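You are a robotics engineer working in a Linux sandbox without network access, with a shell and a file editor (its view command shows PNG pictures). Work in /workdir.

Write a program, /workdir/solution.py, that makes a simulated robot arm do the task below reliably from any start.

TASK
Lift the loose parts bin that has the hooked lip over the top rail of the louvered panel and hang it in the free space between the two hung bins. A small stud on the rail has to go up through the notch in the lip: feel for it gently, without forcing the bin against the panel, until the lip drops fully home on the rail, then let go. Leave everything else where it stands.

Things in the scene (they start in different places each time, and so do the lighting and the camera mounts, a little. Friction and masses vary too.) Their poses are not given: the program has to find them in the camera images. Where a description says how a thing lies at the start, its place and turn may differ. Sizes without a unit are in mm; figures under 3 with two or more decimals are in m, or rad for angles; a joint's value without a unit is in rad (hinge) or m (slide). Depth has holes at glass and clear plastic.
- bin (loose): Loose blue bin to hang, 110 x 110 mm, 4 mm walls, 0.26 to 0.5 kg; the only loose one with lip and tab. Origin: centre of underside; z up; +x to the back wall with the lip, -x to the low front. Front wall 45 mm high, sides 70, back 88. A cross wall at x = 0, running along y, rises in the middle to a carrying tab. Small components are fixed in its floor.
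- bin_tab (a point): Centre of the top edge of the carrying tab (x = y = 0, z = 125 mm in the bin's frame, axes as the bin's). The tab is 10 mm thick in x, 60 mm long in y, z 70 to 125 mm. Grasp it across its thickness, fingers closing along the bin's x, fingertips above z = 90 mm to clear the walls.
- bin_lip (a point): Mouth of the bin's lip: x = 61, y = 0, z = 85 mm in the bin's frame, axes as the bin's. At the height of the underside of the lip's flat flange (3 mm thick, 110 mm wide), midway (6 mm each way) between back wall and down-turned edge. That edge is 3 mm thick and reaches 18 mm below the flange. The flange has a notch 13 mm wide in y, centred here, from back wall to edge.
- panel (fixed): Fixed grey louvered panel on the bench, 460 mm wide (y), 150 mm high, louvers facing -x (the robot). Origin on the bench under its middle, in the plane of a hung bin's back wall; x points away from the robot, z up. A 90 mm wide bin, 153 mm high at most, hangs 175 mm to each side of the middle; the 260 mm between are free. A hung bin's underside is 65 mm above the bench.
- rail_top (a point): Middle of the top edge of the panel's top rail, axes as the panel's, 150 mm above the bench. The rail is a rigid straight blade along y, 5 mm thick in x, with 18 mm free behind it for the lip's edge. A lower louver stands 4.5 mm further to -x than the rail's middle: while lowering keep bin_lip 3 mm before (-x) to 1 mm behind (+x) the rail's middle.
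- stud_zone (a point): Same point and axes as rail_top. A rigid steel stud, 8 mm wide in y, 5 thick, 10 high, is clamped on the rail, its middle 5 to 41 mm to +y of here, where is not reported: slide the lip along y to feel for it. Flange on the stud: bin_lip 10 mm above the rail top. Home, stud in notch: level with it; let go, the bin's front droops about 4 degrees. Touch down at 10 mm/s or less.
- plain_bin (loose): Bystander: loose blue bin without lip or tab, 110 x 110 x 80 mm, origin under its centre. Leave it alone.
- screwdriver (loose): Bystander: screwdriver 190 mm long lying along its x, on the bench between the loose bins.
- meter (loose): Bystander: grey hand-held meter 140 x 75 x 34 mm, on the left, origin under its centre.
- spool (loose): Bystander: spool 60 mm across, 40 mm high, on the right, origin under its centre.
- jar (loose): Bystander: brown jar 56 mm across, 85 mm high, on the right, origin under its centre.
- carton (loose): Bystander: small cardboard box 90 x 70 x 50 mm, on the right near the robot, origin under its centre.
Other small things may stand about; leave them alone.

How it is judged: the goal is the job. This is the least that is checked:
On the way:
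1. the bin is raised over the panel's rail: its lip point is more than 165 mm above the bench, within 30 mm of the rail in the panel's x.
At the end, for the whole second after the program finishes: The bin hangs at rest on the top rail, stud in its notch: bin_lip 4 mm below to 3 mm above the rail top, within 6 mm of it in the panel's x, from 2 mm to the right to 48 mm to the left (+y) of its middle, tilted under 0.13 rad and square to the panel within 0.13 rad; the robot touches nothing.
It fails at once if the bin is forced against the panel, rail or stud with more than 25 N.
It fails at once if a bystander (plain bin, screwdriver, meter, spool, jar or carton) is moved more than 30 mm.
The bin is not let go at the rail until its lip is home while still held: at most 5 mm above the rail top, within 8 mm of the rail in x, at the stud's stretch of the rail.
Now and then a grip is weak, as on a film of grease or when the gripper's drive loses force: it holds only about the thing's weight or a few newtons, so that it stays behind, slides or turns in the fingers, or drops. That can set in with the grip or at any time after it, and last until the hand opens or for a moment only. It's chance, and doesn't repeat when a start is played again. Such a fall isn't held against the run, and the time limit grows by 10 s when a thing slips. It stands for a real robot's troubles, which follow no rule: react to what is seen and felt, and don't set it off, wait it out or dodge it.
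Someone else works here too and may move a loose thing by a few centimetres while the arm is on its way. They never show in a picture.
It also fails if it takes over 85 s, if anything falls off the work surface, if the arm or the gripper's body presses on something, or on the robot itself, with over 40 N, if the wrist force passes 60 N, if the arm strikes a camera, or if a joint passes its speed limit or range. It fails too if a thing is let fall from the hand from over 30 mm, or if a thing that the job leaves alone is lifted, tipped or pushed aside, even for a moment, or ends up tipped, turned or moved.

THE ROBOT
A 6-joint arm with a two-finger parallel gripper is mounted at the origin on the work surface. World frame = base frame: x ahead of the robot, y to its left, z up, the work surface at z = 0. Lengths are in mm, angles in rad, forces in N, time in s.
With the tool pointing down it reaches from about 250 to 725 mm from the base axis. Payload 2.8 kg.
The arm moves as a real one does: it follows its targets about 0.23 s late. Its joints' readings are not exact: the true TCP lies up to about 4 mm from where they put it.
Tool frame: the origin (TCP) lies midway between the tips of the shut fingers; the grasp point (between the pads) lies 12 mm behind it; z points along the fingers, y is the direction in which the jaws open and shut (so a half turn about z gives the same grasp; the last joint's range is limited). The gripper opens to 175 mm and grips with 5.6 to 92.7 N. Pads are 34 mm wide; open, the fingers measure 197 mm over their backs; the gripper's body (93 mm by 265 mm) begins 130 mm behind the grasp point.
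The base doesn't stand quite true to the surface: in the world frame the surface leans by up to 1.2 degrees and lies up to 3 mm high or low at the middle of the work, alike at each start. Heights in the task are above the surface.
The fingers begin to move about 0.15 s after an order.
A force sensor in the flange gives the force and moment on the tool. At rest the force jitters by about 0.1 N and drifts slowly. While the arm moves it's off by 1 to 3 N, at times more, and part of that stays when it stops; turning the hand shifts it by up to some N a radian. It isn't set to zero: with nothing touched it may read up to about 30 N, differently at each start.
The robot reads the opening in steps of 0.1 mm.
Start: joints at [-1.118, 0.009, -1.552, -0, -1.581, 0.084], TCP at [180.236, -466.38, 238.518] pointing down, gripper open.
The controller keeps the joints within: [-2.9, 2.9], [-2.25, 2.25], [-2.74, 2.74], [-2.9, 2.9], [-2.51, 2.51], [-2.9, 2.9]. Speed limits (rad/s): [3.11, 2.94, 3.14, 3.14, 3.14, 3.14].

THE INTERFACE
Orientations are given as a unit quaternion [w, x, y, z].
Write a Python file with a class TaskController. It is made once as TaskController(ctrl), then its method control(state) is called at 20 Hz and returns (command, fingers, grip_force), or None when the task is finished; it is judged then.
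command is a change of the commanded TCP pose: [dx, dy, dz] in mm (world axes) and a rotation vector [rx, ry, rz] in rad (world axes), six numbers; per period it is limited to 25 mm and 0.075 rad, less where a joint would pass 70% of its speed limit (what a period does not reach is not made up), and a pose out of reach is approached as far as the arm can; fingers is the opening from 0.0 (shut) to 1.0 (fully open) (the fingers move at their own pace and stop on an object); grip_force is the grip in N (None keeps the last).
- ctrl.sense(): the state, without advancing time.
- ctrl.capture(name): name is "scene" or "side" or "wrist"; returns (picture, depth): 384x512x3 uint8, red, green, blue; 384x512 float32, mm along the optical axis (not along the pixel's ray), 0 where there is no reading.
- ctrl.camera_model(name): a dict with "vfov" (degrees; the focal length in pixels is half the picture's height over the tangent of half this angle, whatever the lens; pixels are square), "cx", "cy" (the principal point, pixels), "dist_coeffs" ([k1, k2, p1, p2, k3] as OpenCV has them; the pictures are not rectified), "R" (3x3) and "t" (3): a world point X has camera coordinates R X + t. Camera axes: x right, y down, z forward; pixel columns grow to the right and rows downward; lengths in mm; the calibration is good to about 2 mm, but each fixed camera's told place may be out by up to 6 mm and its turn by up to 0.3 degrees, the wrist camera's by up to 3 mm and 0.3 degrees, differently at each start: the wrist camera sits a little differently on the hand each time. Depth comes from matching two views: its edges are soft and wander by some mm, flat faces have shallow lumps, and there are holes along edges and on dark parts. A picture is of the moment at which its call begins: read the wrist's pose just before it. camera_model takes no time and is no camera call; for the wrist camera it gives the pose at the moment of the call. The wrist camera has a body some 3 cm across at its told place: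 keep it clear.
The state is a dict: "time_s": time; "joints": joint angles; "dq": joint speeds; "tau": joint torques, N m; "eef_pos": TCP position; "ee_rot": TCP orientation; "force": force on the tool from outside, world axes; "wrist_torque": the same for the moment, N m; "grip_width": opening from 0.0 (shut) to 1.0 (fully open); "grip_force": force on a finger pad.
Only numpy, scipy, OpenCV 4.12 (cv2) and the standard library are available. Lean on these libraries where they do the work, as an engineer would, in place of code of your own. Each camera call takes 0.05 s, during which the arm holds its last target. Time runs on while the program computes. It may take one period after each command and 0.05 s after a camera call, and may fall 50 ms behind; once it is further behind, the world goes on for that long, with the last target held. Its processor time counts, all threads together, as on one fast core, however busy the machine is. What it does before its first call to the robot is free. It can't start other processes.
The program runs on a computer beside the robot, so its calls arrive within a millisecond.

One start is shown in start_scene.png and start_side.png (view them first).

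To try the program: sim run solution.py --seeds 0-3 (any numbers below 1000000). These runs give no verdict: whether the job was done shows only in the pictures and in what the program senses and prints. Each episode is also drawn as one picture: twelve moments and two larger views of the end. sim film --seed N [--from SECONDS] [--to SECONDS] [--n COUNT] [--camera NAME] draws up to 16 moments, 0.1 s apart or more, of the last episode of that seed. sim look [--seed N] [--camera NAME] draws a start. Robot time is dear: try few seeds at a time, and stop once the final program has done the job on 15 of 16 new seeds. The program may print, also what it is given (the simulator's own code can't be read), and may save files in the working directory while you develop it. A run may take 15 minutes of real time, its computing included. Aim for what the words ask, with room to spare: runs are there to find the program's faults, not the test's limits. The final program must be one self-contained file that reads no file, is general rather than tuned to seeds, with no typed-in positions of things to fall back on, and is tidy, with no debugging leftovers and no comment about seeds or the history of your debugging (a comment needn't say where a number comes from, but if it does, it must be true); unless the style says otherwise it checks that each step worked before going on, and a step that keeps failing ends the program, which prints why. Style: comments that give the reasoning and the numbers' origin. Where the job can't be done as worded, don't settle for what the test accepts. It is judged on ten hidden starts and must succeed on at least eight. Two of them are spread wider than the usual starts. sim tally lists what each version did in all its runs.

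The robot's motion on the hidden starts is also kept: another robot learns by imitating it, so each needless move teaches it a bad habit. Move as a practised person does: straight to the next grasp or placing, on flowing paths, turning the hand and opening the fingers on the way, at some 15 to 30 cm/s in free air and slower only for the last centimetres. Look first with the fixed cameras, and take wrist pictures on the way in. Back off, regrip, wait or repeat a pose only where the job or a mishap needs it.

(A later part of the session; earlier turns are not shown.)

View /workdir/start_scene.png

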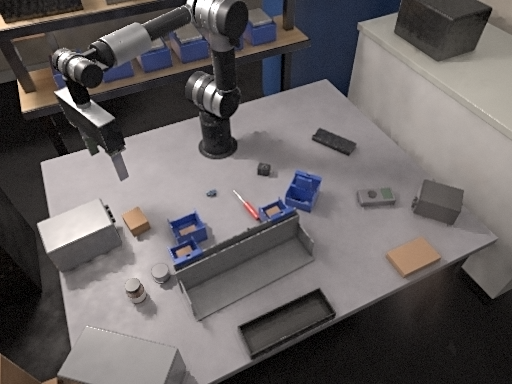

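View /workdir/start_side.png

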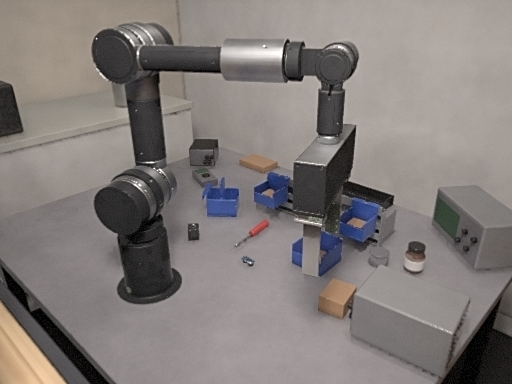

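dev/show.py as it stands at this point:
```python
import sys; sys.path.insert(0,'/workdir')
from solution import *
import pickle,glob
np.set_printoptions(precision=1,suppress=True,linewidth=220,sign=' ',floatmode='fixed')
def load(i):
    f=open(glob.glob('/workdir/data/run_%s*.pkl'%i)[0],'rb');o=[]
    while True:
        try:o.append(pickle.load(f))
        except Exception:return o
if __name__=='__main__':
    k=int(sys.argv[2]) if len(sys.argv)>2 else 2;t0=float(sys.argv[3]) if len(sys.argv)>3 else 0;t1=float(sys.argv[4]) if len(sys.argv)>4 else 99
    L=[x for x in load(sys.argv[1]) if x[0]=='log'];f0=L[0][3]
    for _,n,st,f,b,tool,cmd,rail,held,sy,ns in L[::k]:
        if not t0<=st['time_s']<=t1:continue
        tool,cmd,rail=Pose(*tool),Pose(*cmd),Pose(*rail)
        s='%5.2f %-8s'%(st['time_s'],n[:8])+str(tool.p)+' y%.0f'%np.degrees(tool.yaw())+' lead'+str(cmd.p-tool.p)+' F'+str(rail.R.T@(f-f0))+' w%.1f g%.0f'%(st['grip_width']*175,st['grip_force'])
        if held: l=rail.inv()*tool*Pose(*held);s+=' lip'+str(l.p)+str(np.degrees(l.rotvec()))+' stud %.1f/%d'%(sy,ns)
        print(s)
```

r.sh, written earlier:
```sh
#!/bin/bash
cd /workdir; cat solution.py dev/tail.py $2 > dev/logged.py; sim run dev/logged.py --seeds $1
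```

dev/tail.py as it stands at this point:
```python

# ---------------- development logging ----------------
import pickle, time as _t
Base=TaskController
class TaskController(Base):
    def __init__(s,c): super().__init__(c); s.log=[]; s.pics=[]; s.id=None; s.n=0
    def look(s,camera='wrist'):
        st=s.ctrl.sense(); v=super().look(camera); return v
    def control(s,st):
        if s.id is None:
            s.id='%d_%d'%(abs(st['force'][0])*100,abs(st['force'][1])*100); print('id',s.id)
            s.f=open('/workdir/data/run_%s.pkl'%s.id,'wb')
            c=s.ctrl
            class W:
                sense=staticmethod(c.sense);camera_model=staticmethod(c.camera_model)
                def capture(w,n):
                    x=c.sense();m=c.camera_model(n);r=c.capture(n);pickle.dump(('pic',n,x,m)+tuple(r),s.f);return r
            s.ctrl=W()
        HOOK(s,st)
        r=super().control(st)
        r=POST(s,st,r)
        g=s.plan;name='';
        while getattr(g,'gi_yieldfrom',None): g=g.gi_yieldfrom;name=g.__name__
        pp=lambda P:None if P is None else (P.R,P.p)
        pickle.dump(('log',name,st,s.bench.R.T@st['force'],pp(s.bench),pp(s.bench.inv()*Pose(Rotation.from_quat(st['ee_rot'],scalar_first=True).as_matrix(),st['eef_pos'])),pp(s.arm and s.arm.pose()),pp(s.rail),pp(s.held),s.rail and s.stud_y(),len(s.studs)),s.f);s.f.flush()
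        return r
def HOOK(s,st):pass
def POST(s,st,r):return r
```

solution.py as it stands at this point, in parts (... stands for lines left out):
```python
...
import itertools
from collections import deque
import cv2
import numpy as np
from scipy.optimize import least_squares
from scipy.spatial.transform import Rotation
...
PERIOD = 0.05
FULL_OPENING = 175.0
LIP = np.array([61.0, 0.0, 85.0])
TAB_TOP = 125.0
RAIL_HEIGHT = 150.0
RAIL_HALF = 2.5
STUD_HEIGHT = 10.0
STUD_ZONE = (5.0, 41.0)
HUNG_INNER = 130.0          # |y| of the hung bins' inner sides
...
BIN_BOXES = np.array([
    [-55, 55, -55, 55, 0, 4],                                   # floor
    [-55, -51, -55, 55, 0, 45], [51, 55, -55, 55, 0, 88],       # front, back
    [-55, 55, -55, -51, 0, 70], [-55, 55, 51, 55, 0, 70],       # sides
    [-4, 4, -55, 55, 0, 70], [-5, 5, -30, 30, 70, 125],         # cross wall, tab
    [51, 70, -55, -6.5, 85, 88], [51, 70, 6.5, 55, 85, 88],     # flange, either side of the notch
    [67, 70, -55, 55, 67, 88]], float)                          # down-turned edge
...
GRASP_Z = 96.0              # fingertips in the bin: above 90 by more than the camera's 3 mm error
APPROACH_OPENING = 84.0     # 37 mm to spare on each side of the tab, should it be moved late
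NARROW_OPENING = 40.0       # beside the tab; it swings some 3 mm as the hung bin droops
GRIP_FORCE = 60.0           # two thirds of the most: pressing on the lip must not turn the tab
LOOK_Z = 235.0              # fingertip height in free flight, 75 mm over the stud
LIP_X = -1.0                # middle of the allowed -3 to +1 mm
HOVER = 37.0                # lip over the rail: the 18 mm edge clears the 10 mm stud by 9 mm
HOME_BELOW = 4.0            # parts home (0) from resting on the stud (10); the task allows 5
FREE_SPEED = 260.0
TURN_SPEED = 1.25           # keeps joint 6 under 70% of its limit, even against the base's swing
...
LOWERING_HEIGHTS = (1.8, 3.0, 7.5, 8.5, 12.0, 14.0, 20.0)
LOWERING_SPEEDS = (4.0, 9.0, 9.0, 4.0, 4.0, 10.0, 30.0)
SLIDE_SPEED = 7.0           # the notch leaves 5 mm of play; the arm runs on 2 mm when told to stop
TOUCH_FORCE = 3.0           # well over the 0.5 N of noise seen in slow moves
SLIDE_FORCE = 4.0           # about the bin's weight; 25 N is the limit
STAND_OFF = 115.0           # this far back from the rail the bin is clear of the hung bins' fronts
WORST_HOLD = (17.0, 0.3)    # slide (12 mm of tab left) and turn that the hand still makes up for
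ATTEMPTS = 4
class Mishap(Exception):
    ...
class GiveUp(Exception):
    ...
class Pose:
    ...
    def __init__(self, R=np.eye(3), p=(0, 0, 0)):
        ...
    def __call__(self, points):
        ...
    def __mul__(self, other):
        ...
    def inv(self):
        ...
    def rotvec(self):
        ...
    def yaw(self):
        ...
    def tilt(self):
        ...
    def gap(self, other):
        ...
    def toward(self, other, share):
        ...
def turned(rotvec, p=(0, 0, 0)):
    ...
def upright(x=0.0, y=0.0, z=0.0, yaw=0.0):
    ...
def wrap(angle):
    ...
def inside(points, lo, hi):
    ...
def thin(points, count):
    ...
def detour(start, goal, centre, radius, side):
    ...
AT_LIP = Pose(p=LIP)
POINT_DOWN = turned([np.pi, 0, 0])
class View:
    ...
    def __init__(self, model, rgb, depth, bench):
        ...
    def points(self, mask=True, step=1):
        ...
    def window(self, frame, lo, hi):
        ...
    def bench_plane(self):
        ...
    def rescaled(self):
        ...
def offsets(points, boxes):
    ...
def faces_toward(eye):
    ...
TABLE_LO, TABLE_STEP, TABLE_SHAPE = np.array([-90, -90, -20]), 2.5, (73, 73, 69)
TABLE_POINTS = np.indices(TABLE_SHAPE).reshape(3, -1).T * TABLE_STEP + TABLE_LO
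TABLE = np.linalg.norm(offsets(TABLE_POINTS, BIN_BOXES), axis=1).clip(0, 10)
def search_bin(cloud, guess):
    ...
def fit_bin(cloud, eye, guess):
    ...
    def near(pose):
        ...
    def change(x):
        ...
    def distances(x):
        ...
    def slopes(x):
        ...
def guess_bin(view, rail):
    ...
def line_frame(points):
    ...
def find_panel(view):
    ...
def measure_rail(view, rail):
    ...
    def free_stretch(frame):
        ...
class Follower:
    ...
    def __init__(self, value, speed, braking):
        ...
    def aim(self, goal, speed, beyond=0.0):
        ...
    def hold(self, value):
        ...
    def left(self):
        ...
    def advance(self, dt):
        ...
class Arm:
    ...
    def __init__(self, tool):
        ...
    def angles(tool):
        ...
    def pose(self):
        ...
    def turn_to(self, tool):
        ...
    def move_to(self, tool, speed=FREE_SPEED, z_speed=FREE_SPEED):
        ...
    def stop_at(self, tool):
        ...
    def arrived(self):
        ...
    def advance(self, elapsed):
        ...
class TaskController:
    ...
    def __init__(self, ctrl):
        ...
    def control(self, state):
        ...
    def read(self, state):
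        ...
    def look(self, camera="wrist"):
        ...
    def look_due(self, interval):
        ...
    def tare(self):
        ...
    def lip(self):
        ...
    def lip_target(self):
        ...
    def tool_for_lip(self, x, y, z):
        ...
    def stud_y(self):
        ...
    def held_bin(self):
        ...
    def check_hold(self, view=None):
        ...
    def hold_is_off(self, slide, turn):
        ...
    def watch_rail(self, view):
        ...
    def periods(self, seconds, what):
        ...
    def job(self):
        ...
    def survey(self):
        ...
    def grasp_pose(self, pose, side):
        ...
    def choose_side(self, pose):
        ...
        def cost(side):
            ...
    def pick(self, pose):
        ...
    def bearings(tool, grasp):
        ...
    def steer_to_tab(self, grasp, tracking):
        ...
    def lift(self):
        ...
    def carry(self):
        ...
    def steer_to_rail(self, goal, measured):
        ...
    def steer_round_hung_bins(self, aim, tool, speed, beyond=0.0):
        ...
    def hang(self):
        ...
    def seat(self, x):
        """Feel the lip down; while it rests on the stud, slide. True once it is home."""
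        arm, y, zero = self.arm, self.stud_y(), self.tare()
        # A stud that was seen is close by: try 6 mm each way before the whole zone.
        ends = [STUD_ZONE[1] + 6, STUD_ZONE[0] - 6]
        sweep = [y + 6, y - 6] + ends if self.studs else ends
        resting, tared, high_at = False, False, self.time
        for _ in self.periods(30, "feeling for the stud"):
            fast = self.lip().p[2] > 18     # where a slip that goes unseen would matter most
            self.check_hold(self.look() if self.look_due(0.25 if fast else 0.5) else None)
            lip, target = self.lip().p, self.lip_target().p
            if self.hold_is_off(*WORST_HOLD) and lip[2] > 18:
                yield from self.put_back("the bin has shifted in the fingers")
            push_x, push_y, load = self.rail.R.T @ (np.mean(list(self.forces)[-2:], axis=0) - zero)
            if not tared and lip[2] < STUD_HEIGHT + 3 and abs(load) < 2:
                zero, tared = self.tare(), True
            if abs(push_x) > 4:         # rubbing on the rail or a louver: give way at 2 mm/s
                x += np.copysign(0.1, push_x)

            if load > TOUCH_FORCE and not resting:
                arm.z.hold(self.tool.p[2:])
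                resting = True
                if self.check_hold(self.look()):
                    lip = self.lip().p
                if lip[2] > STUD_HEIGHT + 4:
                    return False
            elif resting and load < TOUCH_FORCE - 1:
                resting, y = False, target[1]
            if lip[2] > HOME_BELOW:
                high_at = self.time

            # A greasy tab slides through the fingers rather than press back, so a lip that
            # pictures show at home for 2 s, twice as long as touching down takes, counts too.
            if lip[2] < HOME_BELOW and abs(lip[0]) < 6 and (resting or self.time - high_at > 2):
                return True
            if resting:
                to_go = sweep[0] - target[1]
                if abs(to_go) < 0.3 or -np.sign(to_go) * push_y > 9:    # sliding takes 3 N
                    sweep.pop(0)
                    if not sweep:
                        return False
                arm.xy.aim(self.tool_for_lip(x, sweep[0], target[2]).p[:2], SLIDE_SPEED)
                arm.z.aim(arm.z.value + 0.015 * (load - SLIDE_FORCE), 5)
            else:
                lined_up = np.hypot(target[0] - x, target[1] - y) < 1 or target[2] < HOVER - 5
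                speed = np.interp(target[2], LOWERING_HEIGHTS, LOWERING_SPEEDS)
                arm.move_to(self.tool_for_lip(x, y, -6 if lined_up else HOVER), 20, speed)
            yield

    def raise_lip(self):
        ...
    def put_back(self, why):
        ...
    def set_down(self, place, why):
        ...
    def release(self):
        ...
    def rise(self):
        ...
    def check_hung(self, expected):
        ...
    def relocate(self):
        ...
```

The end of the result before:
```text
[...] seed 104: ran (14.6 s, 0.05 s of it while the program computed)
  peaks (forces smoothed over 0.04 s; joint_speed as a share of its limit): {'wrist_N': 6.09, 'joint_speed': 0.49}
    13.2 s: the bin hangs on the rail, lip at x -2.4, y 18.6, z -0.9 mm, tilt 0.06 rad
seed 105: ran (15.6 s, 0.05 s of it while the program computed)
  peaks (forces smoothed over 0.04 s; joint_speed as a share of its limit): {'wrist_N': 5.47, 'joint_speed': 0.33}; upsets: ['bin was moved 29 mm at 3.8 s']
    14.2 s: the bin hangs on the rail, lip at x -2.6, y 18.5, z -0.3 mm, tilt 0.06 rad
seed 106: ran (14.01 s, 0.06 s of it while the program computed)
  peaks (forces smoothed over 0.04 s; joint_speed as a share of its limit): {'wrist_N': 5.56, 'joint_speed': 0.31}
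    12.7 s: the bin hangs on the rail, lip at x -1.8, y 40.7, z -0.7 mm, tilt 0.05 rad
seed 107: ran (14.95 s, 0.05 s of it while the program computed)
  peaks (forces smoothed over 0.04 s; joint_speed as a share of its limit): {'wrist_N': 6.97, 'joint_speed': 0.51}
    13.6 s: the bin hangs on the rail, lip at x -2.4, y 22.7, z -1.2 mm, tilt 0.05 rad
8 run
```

```bash
cd /workdir; python3 - <<'E'
s=open('solution.py').read()
a='''            if self.hold_is_off(*WORST_HOLD) and lip[2] > 18:
                yield from self.put_back("the bin has shifted in the fingers")
'''
assert a in s
s=s.replace(a,'')
open('solution.py','w').write(s)
t=open('dev/tail.py').read()
t=t.replace("pickle.dump(('pic',n,x,m)+tuple(r),s.f);return r","(s.f.tell()<55e6 or x['grip_force']<1 and s.f.tell()<62e6) and pickle.dump(('pic',n,x,m,r[0],r[1].astype(np.float16)),s.f);return r")
open('dev/tail.py','w').write(t)
E
cd dev; rm -f ../data/run_*
(cat h_drop.py h_off.py; echo 'TICKS=3;OPEN=16;COND=lambda s:s.lip().p[0]>-9 and abs(s.lip().p[1])<60') > h6.py
(cat h_drop.py; echo 'TICKS=3;OPEN=16;COND=lambda s:s.lip().p[0]>-35 and abs(s.lip().p[1])<60') > h7.py
cat > h8.py <<'E'
def POST(s,st,r):
    if r is None or s.held is None or s.n: return r
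    if r[1]>0: s.n=1; return r
    return r[0],r[1],(5.6 if s.lip().p[2]>20 else r[2])
E
cd ..; for a in "16 dev/h6.py" "17 dev/h7.py" "18 dev/h8.py"; do ./r.sh $a; done
```

```text
seed 16: ran (20.7 s)
  peaks (forces smoothed over 0.04 s; joint_speed as a share of its limit): {'wrist_N': 12.33, 'joint_speed': 0.59}; upsets: ['bin was moved 20 mm at 1.5 s']
  printed:
    id 654_172
    slip at 7.55 [-7.56392293 31.00725809 37.24837155]
    7.9 s: the bin has slid out of the fingers
    19.4 s: the bin hangs on the rail, lip at x -3.1, y 29.4, z -0.0 mm, tilt 0.05 rad
seed 16 drawn, picture: /workdir/pics/film_34_16.png
1 run
seed 17: ran (17.35 s, 0.1 s of it while the program computed)
  peaks (forces smoothed over 0.04 s; joint_speed as a share of its limit): {'wrist_N': 6.95, 'joint_speed': 0.53}
  printed:
    id 1496_206
    slip at 6.1 [-33.31059728   8.85455248  38.57970849]
    6.5 s: the bin slipped out of the fingers
    16.0 s: the bin hangs on the rail, lip at x -2.8, y 12.6, z -0.7 mm, tilt 0.05 rad
seed 17 drawn, picture: /workdir/pics/film_35_17.png
1 run
seed 18: ran (14.46 s, 0.06 s of it while the program computed)
  peaks (forces smoothed over 0.04 s; joint_speed as a share of its limit): {'wrist_N': 7.36, 'joint_speed': 0.37}; upsets: ['bin was moved 35 mm at 1.8 s']
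  printed:
    id 636_1066
    13.1 s: the bin hangs on the rail, lip at x -2.5, y 40.3, z -0.2 mm, tilt 0.06 rad
seed 18 drawn, picture: /workdir/pics/film_36_18.png
1 run
```

```bash
cd /workdir/dev; python3 show.py 654_ 3 7.5 15.5 | cut -c1-185;  python3 show.py 1496_ 3 6.3 11| cut -c1-185
```

View /workdir/pics/film_34_16.png

```text
 7.55 carry   [ 534.6  137.9  200.2] y-92 lead[ 6.6  0.3 -0.2] F[-2.8 -0.3 -3.5] w9.9 g60 lip[-7.6 31.0 37.2][-0.0 -0.0  0.1] stud 31.5/4
 7.75 seat    [ 539.8  138.1  200.1] y-92 lead[ 1.3  0.1 -4.4] F[-2.0  0.0 -3.5] w9.9 g60 lip[-2.3 31.4 37.2][-0.1  0.0  0.1] stud 31.5/4
 8.00 rise    [ 541.1  138.0  198.6] y-92 lead[ 1.0 -0.7  8.6] F[-2.4 -0.1  0.2] w3.7 g0 lip[-2.4 31.8 -1.0][ 0.5 -2.5 -0.5] stud 31.5/4
 8.15 rise    [ 541.7  137.0  198.8] y-92 lead[  0.4   0.2  31.6] F[-3.0 -0.0 -1.4] w6.0 g0 lip[-2.0 30.6 -1.1][ 0.2 -2.3 -0.5] stud 31.5/4
 8.30 rise    [ 542.5  136.2  214.7] y-93 lead[-0.4  1.0 33.8] F[-2.3 -0.6 -0.6] w35.8 g0 lip[-1.3 29.7 14.6][-0.0 -2.1 -0.5] stud 31.5/4
 8.45 rise    [ 543.2  136.1  235.2] y-93 lead[-1.1  1.1 22.3] F[-2.5 -0.0 -0.3] w39.8 g0 lip[-0.5 29.6 35.2][-0.1 -2.1 -0.6] stud 31.5/4
 8.60 rise    [ 542.9  136.7  249.9] y-92 lead[-0.8  0.5  9.7] F[-2.5  0.4  1.3] w40.1 g0 lip[-0.9 30.2 49.9][-0.1 -2.2 -0.5] stud 31.5/4
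 8.80 pick    [ 542.4  137.1  257.4] y-92 lead[ -5.0   1.8 -11.2] F[-1.1  0.4  0.7] w40.1 g0 lip[-1.5 30.6 57.4][-0.1 -2.1 -0.4] stud 31.5/4
 9.00 pick    [ 538.3  138.0  250.2] y-92 lead[ -1.5   0.4 -31.9] F[-2.3  0.8  1.2] w67.4 g0 lip[-4.5 31.5 51.6][ 0.1 -3.4 -0.4] stud 31.5/4
 9.20 pick    [ 536.1  138.3  229.4] y-92 lead[  1.2  -0.3 -35.0] F[-2.8 -0.2  0.3] w83.7 g0 lip[-5.6 32.1 32.2][ 0.6 -4.8 -0.4] stud 31.5/4
 9.40 pick    [ 536.1  138.6  204.2] y-92 lead[  2.3  -0.6 -29.1] F[-2.7 -0.2 -0.8] w84.0 g0 lip[-5.3 32.8  7.4][ 0.8 -5.2 -0.3] stud 31.5/4
 9.60 pick    [ 537.9  139.1  185.5] y-92 lead[  0.9  -1.5 -23.4] F[-2.3  0.4  0.8] w84.0 g0 lip[ -3.1  33.5 -10.8][ 1.0 -5.6 -0.2] stud 31.5/4
 9.80 pick    [ 538.5  137.7  168.4] y-92 lead[ 0.3  0.2 -9.6] F[-2.0  0.3 -0.6] w78.5 g0 lip[ -2.5  32.1 -27.8][ 1.0 -5.6 -0.3] stud 31.5/4
 9.95 pick    [ 538.7  137.8  162.2] y-92 lead[ 0.1  0.1 -3.4] F[-1.6  0.5  0.4] w46.2 g0 lip[ -2.3  32.2 -34.1][ 1.0 -5.6 -0.4] stud 31.5/4
10.10 pick    [ 538.8  137.9  159.9] y-92 lead[ 0.0  0.0 -1.2] F[-1.9  0.5 -0.0] w40.2 g0 lip[ -2.2  32.1 -36.3][ 1.0 -5.6 -0.5] stud 31.5/4
10.25 pick    [ 539.0  137.6  159.4] y-92 lead[-0.2  0.4 -0.7] F[-2.2  0.2 -0.2] w12.6 g0 lip[ -2.0  31.7 -36.8][ 0.9 -5.6 -0.5] stud 31.5/4
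10.40 lift    [ 538.8  137.5  159.4] y-93 lead[ 0.1  0.4  3.4] F[-10.3   1.4   9.0] w9.9 g60 lip[-3.9 29.8  0.6][ 0.1 -3.4  0.1] stud 31.5/4
10.55 lift    [ 538.8  137.5  159.4] y-93 lead[  0.1   0.4  10.9] F[-6.4  2.5  6.7] w9.9 g60 lip[-3.9 29.8  0.6][ 0.1 -3.4  0.1] stud 31.5/4
10.70 lift    [ 538.5  137.1  162.2] y-93 lead[  0.4   0.8  15.6] F[-0.6  0.0 -4.7] w9.9 g60 lip[-4.2 29.4  3.2][ 0.1 -3.3  0.1] stud 31.5/4
10.85 lift    [ 538.5  137.0  169.8] y-93 lead[  0.3   0.9  16.7] F[-2.2  0.6 -3.6] w9.9 g60 lip[-3.2 30.0  9.9][ 0.2 -2.8 -0.1] stud 31.5/4
11.05 lift    [ 538.6  137.4  180.6] y-93 lead[  0.3   0.5  13.4] F[-3.1 -0.1 -4.6] w9.9 g60 lip[-3.2 30.5 20.9][ 0.2 -2.9 -0.0] stud 31.5/4
11.20 lift    [ 538.6  137.7  188.2] y-92 lead[  0.3   0.2  10.6] F[-3.1  0.8 -4.1] w9.9 g60 lip[-3.2 30.8 28.5][ 0.2 -3.0  0.0] stud 31.5/4
11.40 carry   [ 539.2  137.9  197.0] y-92 lead[ 2.1  0.4  3.0] F[-2.0  0.7 -6.3] w9.9 g60 lip[-2.6 31.2 37.4][ 0.3 -3.1  0.1] stud 31.5/4
11.60 seat    [ 541.4  139.5  202.2] y-92 lead[-0.2 -1.4 -4.9] F[-1.6  0.4 -3.5] w9.9 g60 lip[-0.6 33.1 41.2][-0.0 -1.8  0.1] stud 31.5/4
11.80 seat    [ 541.3  138.4  197.8] y-92 lead[-0.0 -0.3 -5.9] F[-1.4  0.2 -4.0] w9.9 g60 lip[-0.9 31.8 35.3][-0.0 -0.4  0.0] stud 31.5/4
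11.95 seat    [ 541.0  137.9  195.4] y-92 lead[ 0.4  0.1 -8.7] F[-2.1  0.6 -3.1] w9.9 g60 lip[-1.4 31.1 29.4][ 0.2 -0.2 -0.3] stud 31.5/4
12.15 seat    [ 541.5  138.1  191.8] y-92 lead[-0.0 -0.1 -9.0] F[-2.5  0.2 -3.1] w9.9 g60 lip[-0.9 31.4 25.7][ 0.2 -0.1 -0.3] stud 31.5/4
12.35 seat    [ 541.1  138.0  185.2] y-92 lead[ 0.1  0.1 -5.0] F[-2.9  0.2 -3.0] w9.9 g60 lip[-1.2 31.2 18.8][ 0.1  0.2 -0.2] stud 31.5/4
12.50 seat    [ 541.2  137.5  181.9] y-92 lead[ 0.1  0.6 -3.1] F[-2.4  0.0 -3.1] w9.9 g60 lip[-1.1 30.8 15.6][ 0.1  0.1 -0.2] stud 31.5/4
12.65 seat    [ 541.2  137.3  179.9] y-92 lead[-0.0  0.9 -1.8] F[-2.8  0.1 -3.1] w9.9 g60 lip[-1.0 30.6 13.7][ 0.0  0.1 -0.1] stud 31.5/4
12.85 seat    [ 541.2  137.9  178.6] y-92 lead[ 0.0  0.3 -1.2] F[-2.3 -0.0 -3.3] w9.9 g60 lip[-1.0 31.4 12.4][-0.0  0.1  0.2] stud 31.5/4
13.00 seat    [ 541.1  138.1  177.7] y-92 lead[ 0.1  0.1 -0.9] F[-2.5 -0.1 -3.4] w9.9 g60 lip[-1.1 31.6 11.5][-0.0  0.1  0.1] stud 31.5/4
13.15 seat    [ 541.1  138.1  176.9] y-92 lead[ 0.1  0.1 -0.8] F[-1.9 -0.3 -3.0] w9.9 g60 lip[-1.2 31.5 10.7][-0.0  0.1  0.1] stud 31.5/4
13.35 seat    [ 541.1  138.2  176.3] y-92 lead[ 0.1  0.0 -0.8] F[-2.3 -0.2 -2.8] w9.9 g60 lip[-1.1 31.7 10.1][-0.2  0.0  0.3] stud 31.5/4
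13.50 seat    [ 541.2  138.2  175.8] y-92 lead[ 0.0  0.0 -0.9] F[-2.7  0.3 -0.2] w9.9 g60 lip[-1.0 31.7  9.6][-0.2  0.0  0.2] stud 31.5/4
13.70 seat    [ 541.3  138.2  175.5] y-92 lead[-0.0  1.2  0.2] F[-3.2  0.1  1.6] w9.9 g60 lip[-0.8 31.7  9.5][-0.1 -0.1  0.1] stud 31.5/4
13.85 seat    [ 541.3  138.3  175.6] y-92 lead[-0.0  2.2  0.1] F[-2.3 -0.2  1.0] w9.9 g60 lip[-0.8 31.7  9.5][-0.1 -0.1 -0.0] stud 31.5/4
14.00 seat    [ 541.2  138.5  175.6] y-93 lead[ 0.1  3.0  0.2] F[-1.9 -1.3  1.5] w9.9 g60 lip[-0.9 31.8  9.5][-0.1 -0.1 -0.1] stud 31.5/4
14.20 seat    [ 541.3  139.9  175.9] y-93 lead[ 0.1  2.9 -0.2] F[-1.7 -0.5 -1.3] w9.9 g60 lip[-0.9 33.1  9.9][ 0.0 -0.1 -0.2] stud 31.5/4
14.35 seat    [ 541.4  141.8  176.4] y-93 lead[-0.1  0.9 -1.3] F[-2.4  0.1 -3.0] w9.9 g60 lip[-0.8 35.2 10.5][ 0.1 -0.2 -0.1] stud 31.5/4
14.50 seat    [ 541.8  142.9  176.0] y-92 lead[-0.5 -0.2 -1.5] F[-2.6  0.0 -1.4] w9.9 g60 lip[-0.5 36.3 10.0][ 0.1 -0.2 -0.0] stud 31.5/4
14.75 seat    [ 542.0  143.1  175.7] y-92 lead[-0.6  0.4  0.2] F[-3.7 -0.3  5.2] w9.9 g60 lip[-0.3 36.5  9.7][ 0.1 -0.2  0.0] stud 31.5/4
14.90 seat    [ 542.0  143.1  175.9] y-92 lead[-0.7  0.1  0.1] F[-2.3 -1.0  2.5] w9.9 g60 lip[-0.3 36.5  9.8][ 0.0 -0.1  0.0] stud 31.5/4
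15.05 seat    [ 541.9  143.3  176.0] y-92 lead[-0.6 -1.2  0.0] F[-1.4 -0.9  1.4] w9.9 g60 lip[-0.4 36.7  9.9][ 0.0 -0.1  0.0] stud 31.5/4
15.25 seat    [ 541.6  143.2  176.0] y-92 lead[-0.4 -2.3  0.0] F[-1.3  0.1  1.7] w9.9 g60 lip[-0.8 36.8  9.9][-0.1 -0.1  0.1] stud 31.5/4
15.40 seat    [ 541.5  143.1  176.0] y-92 lead[-0.2 -3.2  0.1] F[-1.3  0.4  1.5] w9.9 g60 lip[-1.0 36.8  9.8][-0.1 -0.1  0.2] stud 31.5/4
 6.30 carry   [623.3 -38.1 201.8] y-92 lead[14.1  2.3 -1.8] F[ 1.6 -0.1 -0.1] w13.4 g0 lip[-16.3  10.7  39.0][-0.1 -0.2 -0.1] stud 13.9/2
 6.55 rise    [635.6 -36.9 200.8] y-92 lead[ 3.3  1.1  0.7] F[ 1.3  0.2 -0.2] w3.7 g0 lip[-4.0 12.6 37.9][-0.1 -0.1 -0.0] stud 13.9/2
 6.70 rise    [637.5 -36.4 200.9] y-92 lead[  1.6   0.7  17.1] F[ 0.9 -0.4 -0.9] w0.4 g0 lip[-2.2 13.1 37.9][-0.1  0.0  0.0] stud 13.9/2
 6.85 rise    [638.1 -36.0 208.1] y-92 lead[  1.0   0.3  33.2] F[ 0.9 -0.1 -1.5] w27.9 g0 lip[-1.6 13.6 45.0][-0.1  0.1  0.0] stud 13.9/2
 7.00 rise    [639.2 -36.0 226.8] y-92 lead[-0.1  0.2 28.2] F[ 1.5  0.1 -0.4] w39.5 g0 lip[-0.5 13.7 63.8][-0.0 -0.0 -0.0] stud 13.9/2
 7.15 rise    [639.8 -35.9 244.7] y-92 lead[-0.7  0.2 15.4] F[ 0.7  0.7  0.3] w39.9 g0 lip[  0.1  13.8  81.8][-0.0 -0.1 -0.0] stud 13.9/2
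 7.30 pick    [639.5 -35.8 255.1] y-92 lead[-3.1 -0.2  2.9] F[ 1.6  0.6 -0.0] w40.1 g0 lip[-0.2 13.8 92.1][-0.0 -0.1 -0.0] stud 13.9/2
 7.50 pick    [638.8 -35.8 258.7] y-92 lead[-19.8  -2.6 -19.4] F[ 2.6  0.8  1.3] w40.1 g0 lip[-0.9 14.2 95.6][-0.0  0.0  0.4] stud 13.9/2
 7.70 pick    [627.6 -35.2 247.3] y-88 lead[-30.3  -6.0 -36.1] F[ 1.6  0.5  0.9] w77.8 g0 lip[-12.4  18.3  83.8][ 0.0  0.5  4.0] stud 13.9/2
 7.90 pick    [608.6 -37.1 226.4] y-84 lead[-21.6  -5.5 -43.2] F[ 1.8 -0.0  0.7] w84.0 g0 lip[-31.9  19.7  62.8][ 0.1  0.6  7.7] stud 13.9/2
 8.10 pick    [592.9 -39.2 200.0] y-82 lead[ -7.7  -3.7 -44.8] F[ 1.1 -0.1  1.3] w84.0 g0 lip[-47.9  19.0  36.4][ 0.2  0.6  9.6] stud 13.9/2
 8.30 pick    [586.0 -40.1 172.1] y-81 lead[ -0.8  -2.6 -39.6] F[ 0.7 -0.1  1.3] w84.0 g0 lip[-54.9  18.8   8.5][  0.2   0.6  10.5] stud 13.9/2
 8.50 pick    [585.7 -41.5 147.9] y-81 lead[ -0.3  -1.3 -34.6] F[ 0.3  0.4  0.3] w84.0 g0 lip[-55.1  17.3 -15.4][  0.2   0.3  10.5] stud 13.9/2
 8.70 pick    [585.6 -42.4 126.1] y-82 lead[ -0.2  -0.7 -25.5] F[ 1.2  0.7 -0.3] w84.0 g0 lip[-55.1  16.0 -37.2][  0.2   0.3  10.1] stud 13.9/2
 8.90 pick    [585.2 -42.8 108.4] y-82 lead[  0.2  -0.3 -10.6] F[ 0.1  0.1  0.5] w84.0 g0 lip[-55.4  15.5 -55.0][ 0.2  0.3  9.9] stud 13.9/2
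 9.05 pick    [585.3 -43.1 101.5] y-82 lead[ 0.1 -0.1 -3.8] F[ 1.5 -0.3 -0.3] w56.5 g0 lip[-55.3  15.2 -61.9][ 0.2  0.3  9.9] stud 13.9/2
 9.20 pick    [585.5 -43.2  99.0] y-82 lead[-0.1  0.0 -1.4] F[ 0.8  0.5  0.1] w40.8 g0 lip[-55.1  15.1 -64.3][ 0.2  0.3  9.9] stud 13.9/2
 9.35 pick    [585.6 -43.1  98.4] y-82 lead[-0.2 -0.0 -0.8] F[ 0.9 -0.0  0.1] w12.6 g0 lip[-55.0  15.1 -64.9][ 0.2  0.3  9.9] stud 13.9/2
 9.50 lift    [585.7 -43.1  98.2] y-82 lead[-0.3 -0.0  4.4] F[ 0.6  0.3  3.7] w9.9 g60 lip[-55.5  13.9 -64.6][-0.0  0.2 10.1] stud 13.9/2
 9.65 lift    [585.7 -43.2  98.2] y-82 lead[-0.3 -0.0 26.9] F[ 2.8  0.1  0.6] w9.9 g60 lip[-55.6  13.9 -64.5][-0.0  0.2 10.1] stud 13.9/2
 9.80 lift    [582.6 -43.2 106.0] y-82 lead[  2.8   0.0  49.1] F[ 0.1 -0.4 -7.5] w9.9 g60 lip[-58.7  13.7 -57.4][-0.0  0.7 10.1] stud 13.9/2
10.00 carry   [586.0 -43.4 140.7] y-82 lead[  0.6   0.9  41.3] F[ 1.1 -0.5 -3.4] w9.9 g60 lip[-55.0  14.0 -22.3][  0.2   0.3  10.0] stud 13.9/2
10.20 carry   [586.7 -43.7 170.8] y-82 lead[ 15.8   5.9  25.3] F[ 0.7  0.2 -3.4] w9.9 g60 lip[-54.6  12.8   7.6][ 0.2  0.2  9.7] stud 13.0/3
10.40 carry   [597.5 -41.0 193.1] y-86 lead[ 20.4   4.4   6.6] F[ 0.5 -0.1 -2.9] w9.9 g60 lip[-43.3  11.8  30.3][ 0.3 -0.2  5.8] stud 12.9/3
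10.60 carry   [611.8 -38.1 200.3] y-90 lead[20.7  2.4 -0.2] F[ 0.7  0.5 -3.7] w9.9 g60 lip[-28.2  11.5  37.4][ 0.2 -0.2  1.9] stud 13.2/4
10.80 carry   [626.9 -37.0 201.7] y-92 lead[11.6  1.7 -1.5] F[ 1.0  0.4 -4.3] w9.9 g60 lip[-13.1  11.3  38.7][ 0.2 -0.2  0.3] stud 13.2/4
11.00 seat    [635.7 -35.8 200.5] y-92 lead[ 3.4  0.5 -1.5] F[ 1.8  0.4 -4.7] w9.9 g60 lip[-4.4 12.6 37.3][ 0.0  0.0 -0.0] stud 13.2/4
```

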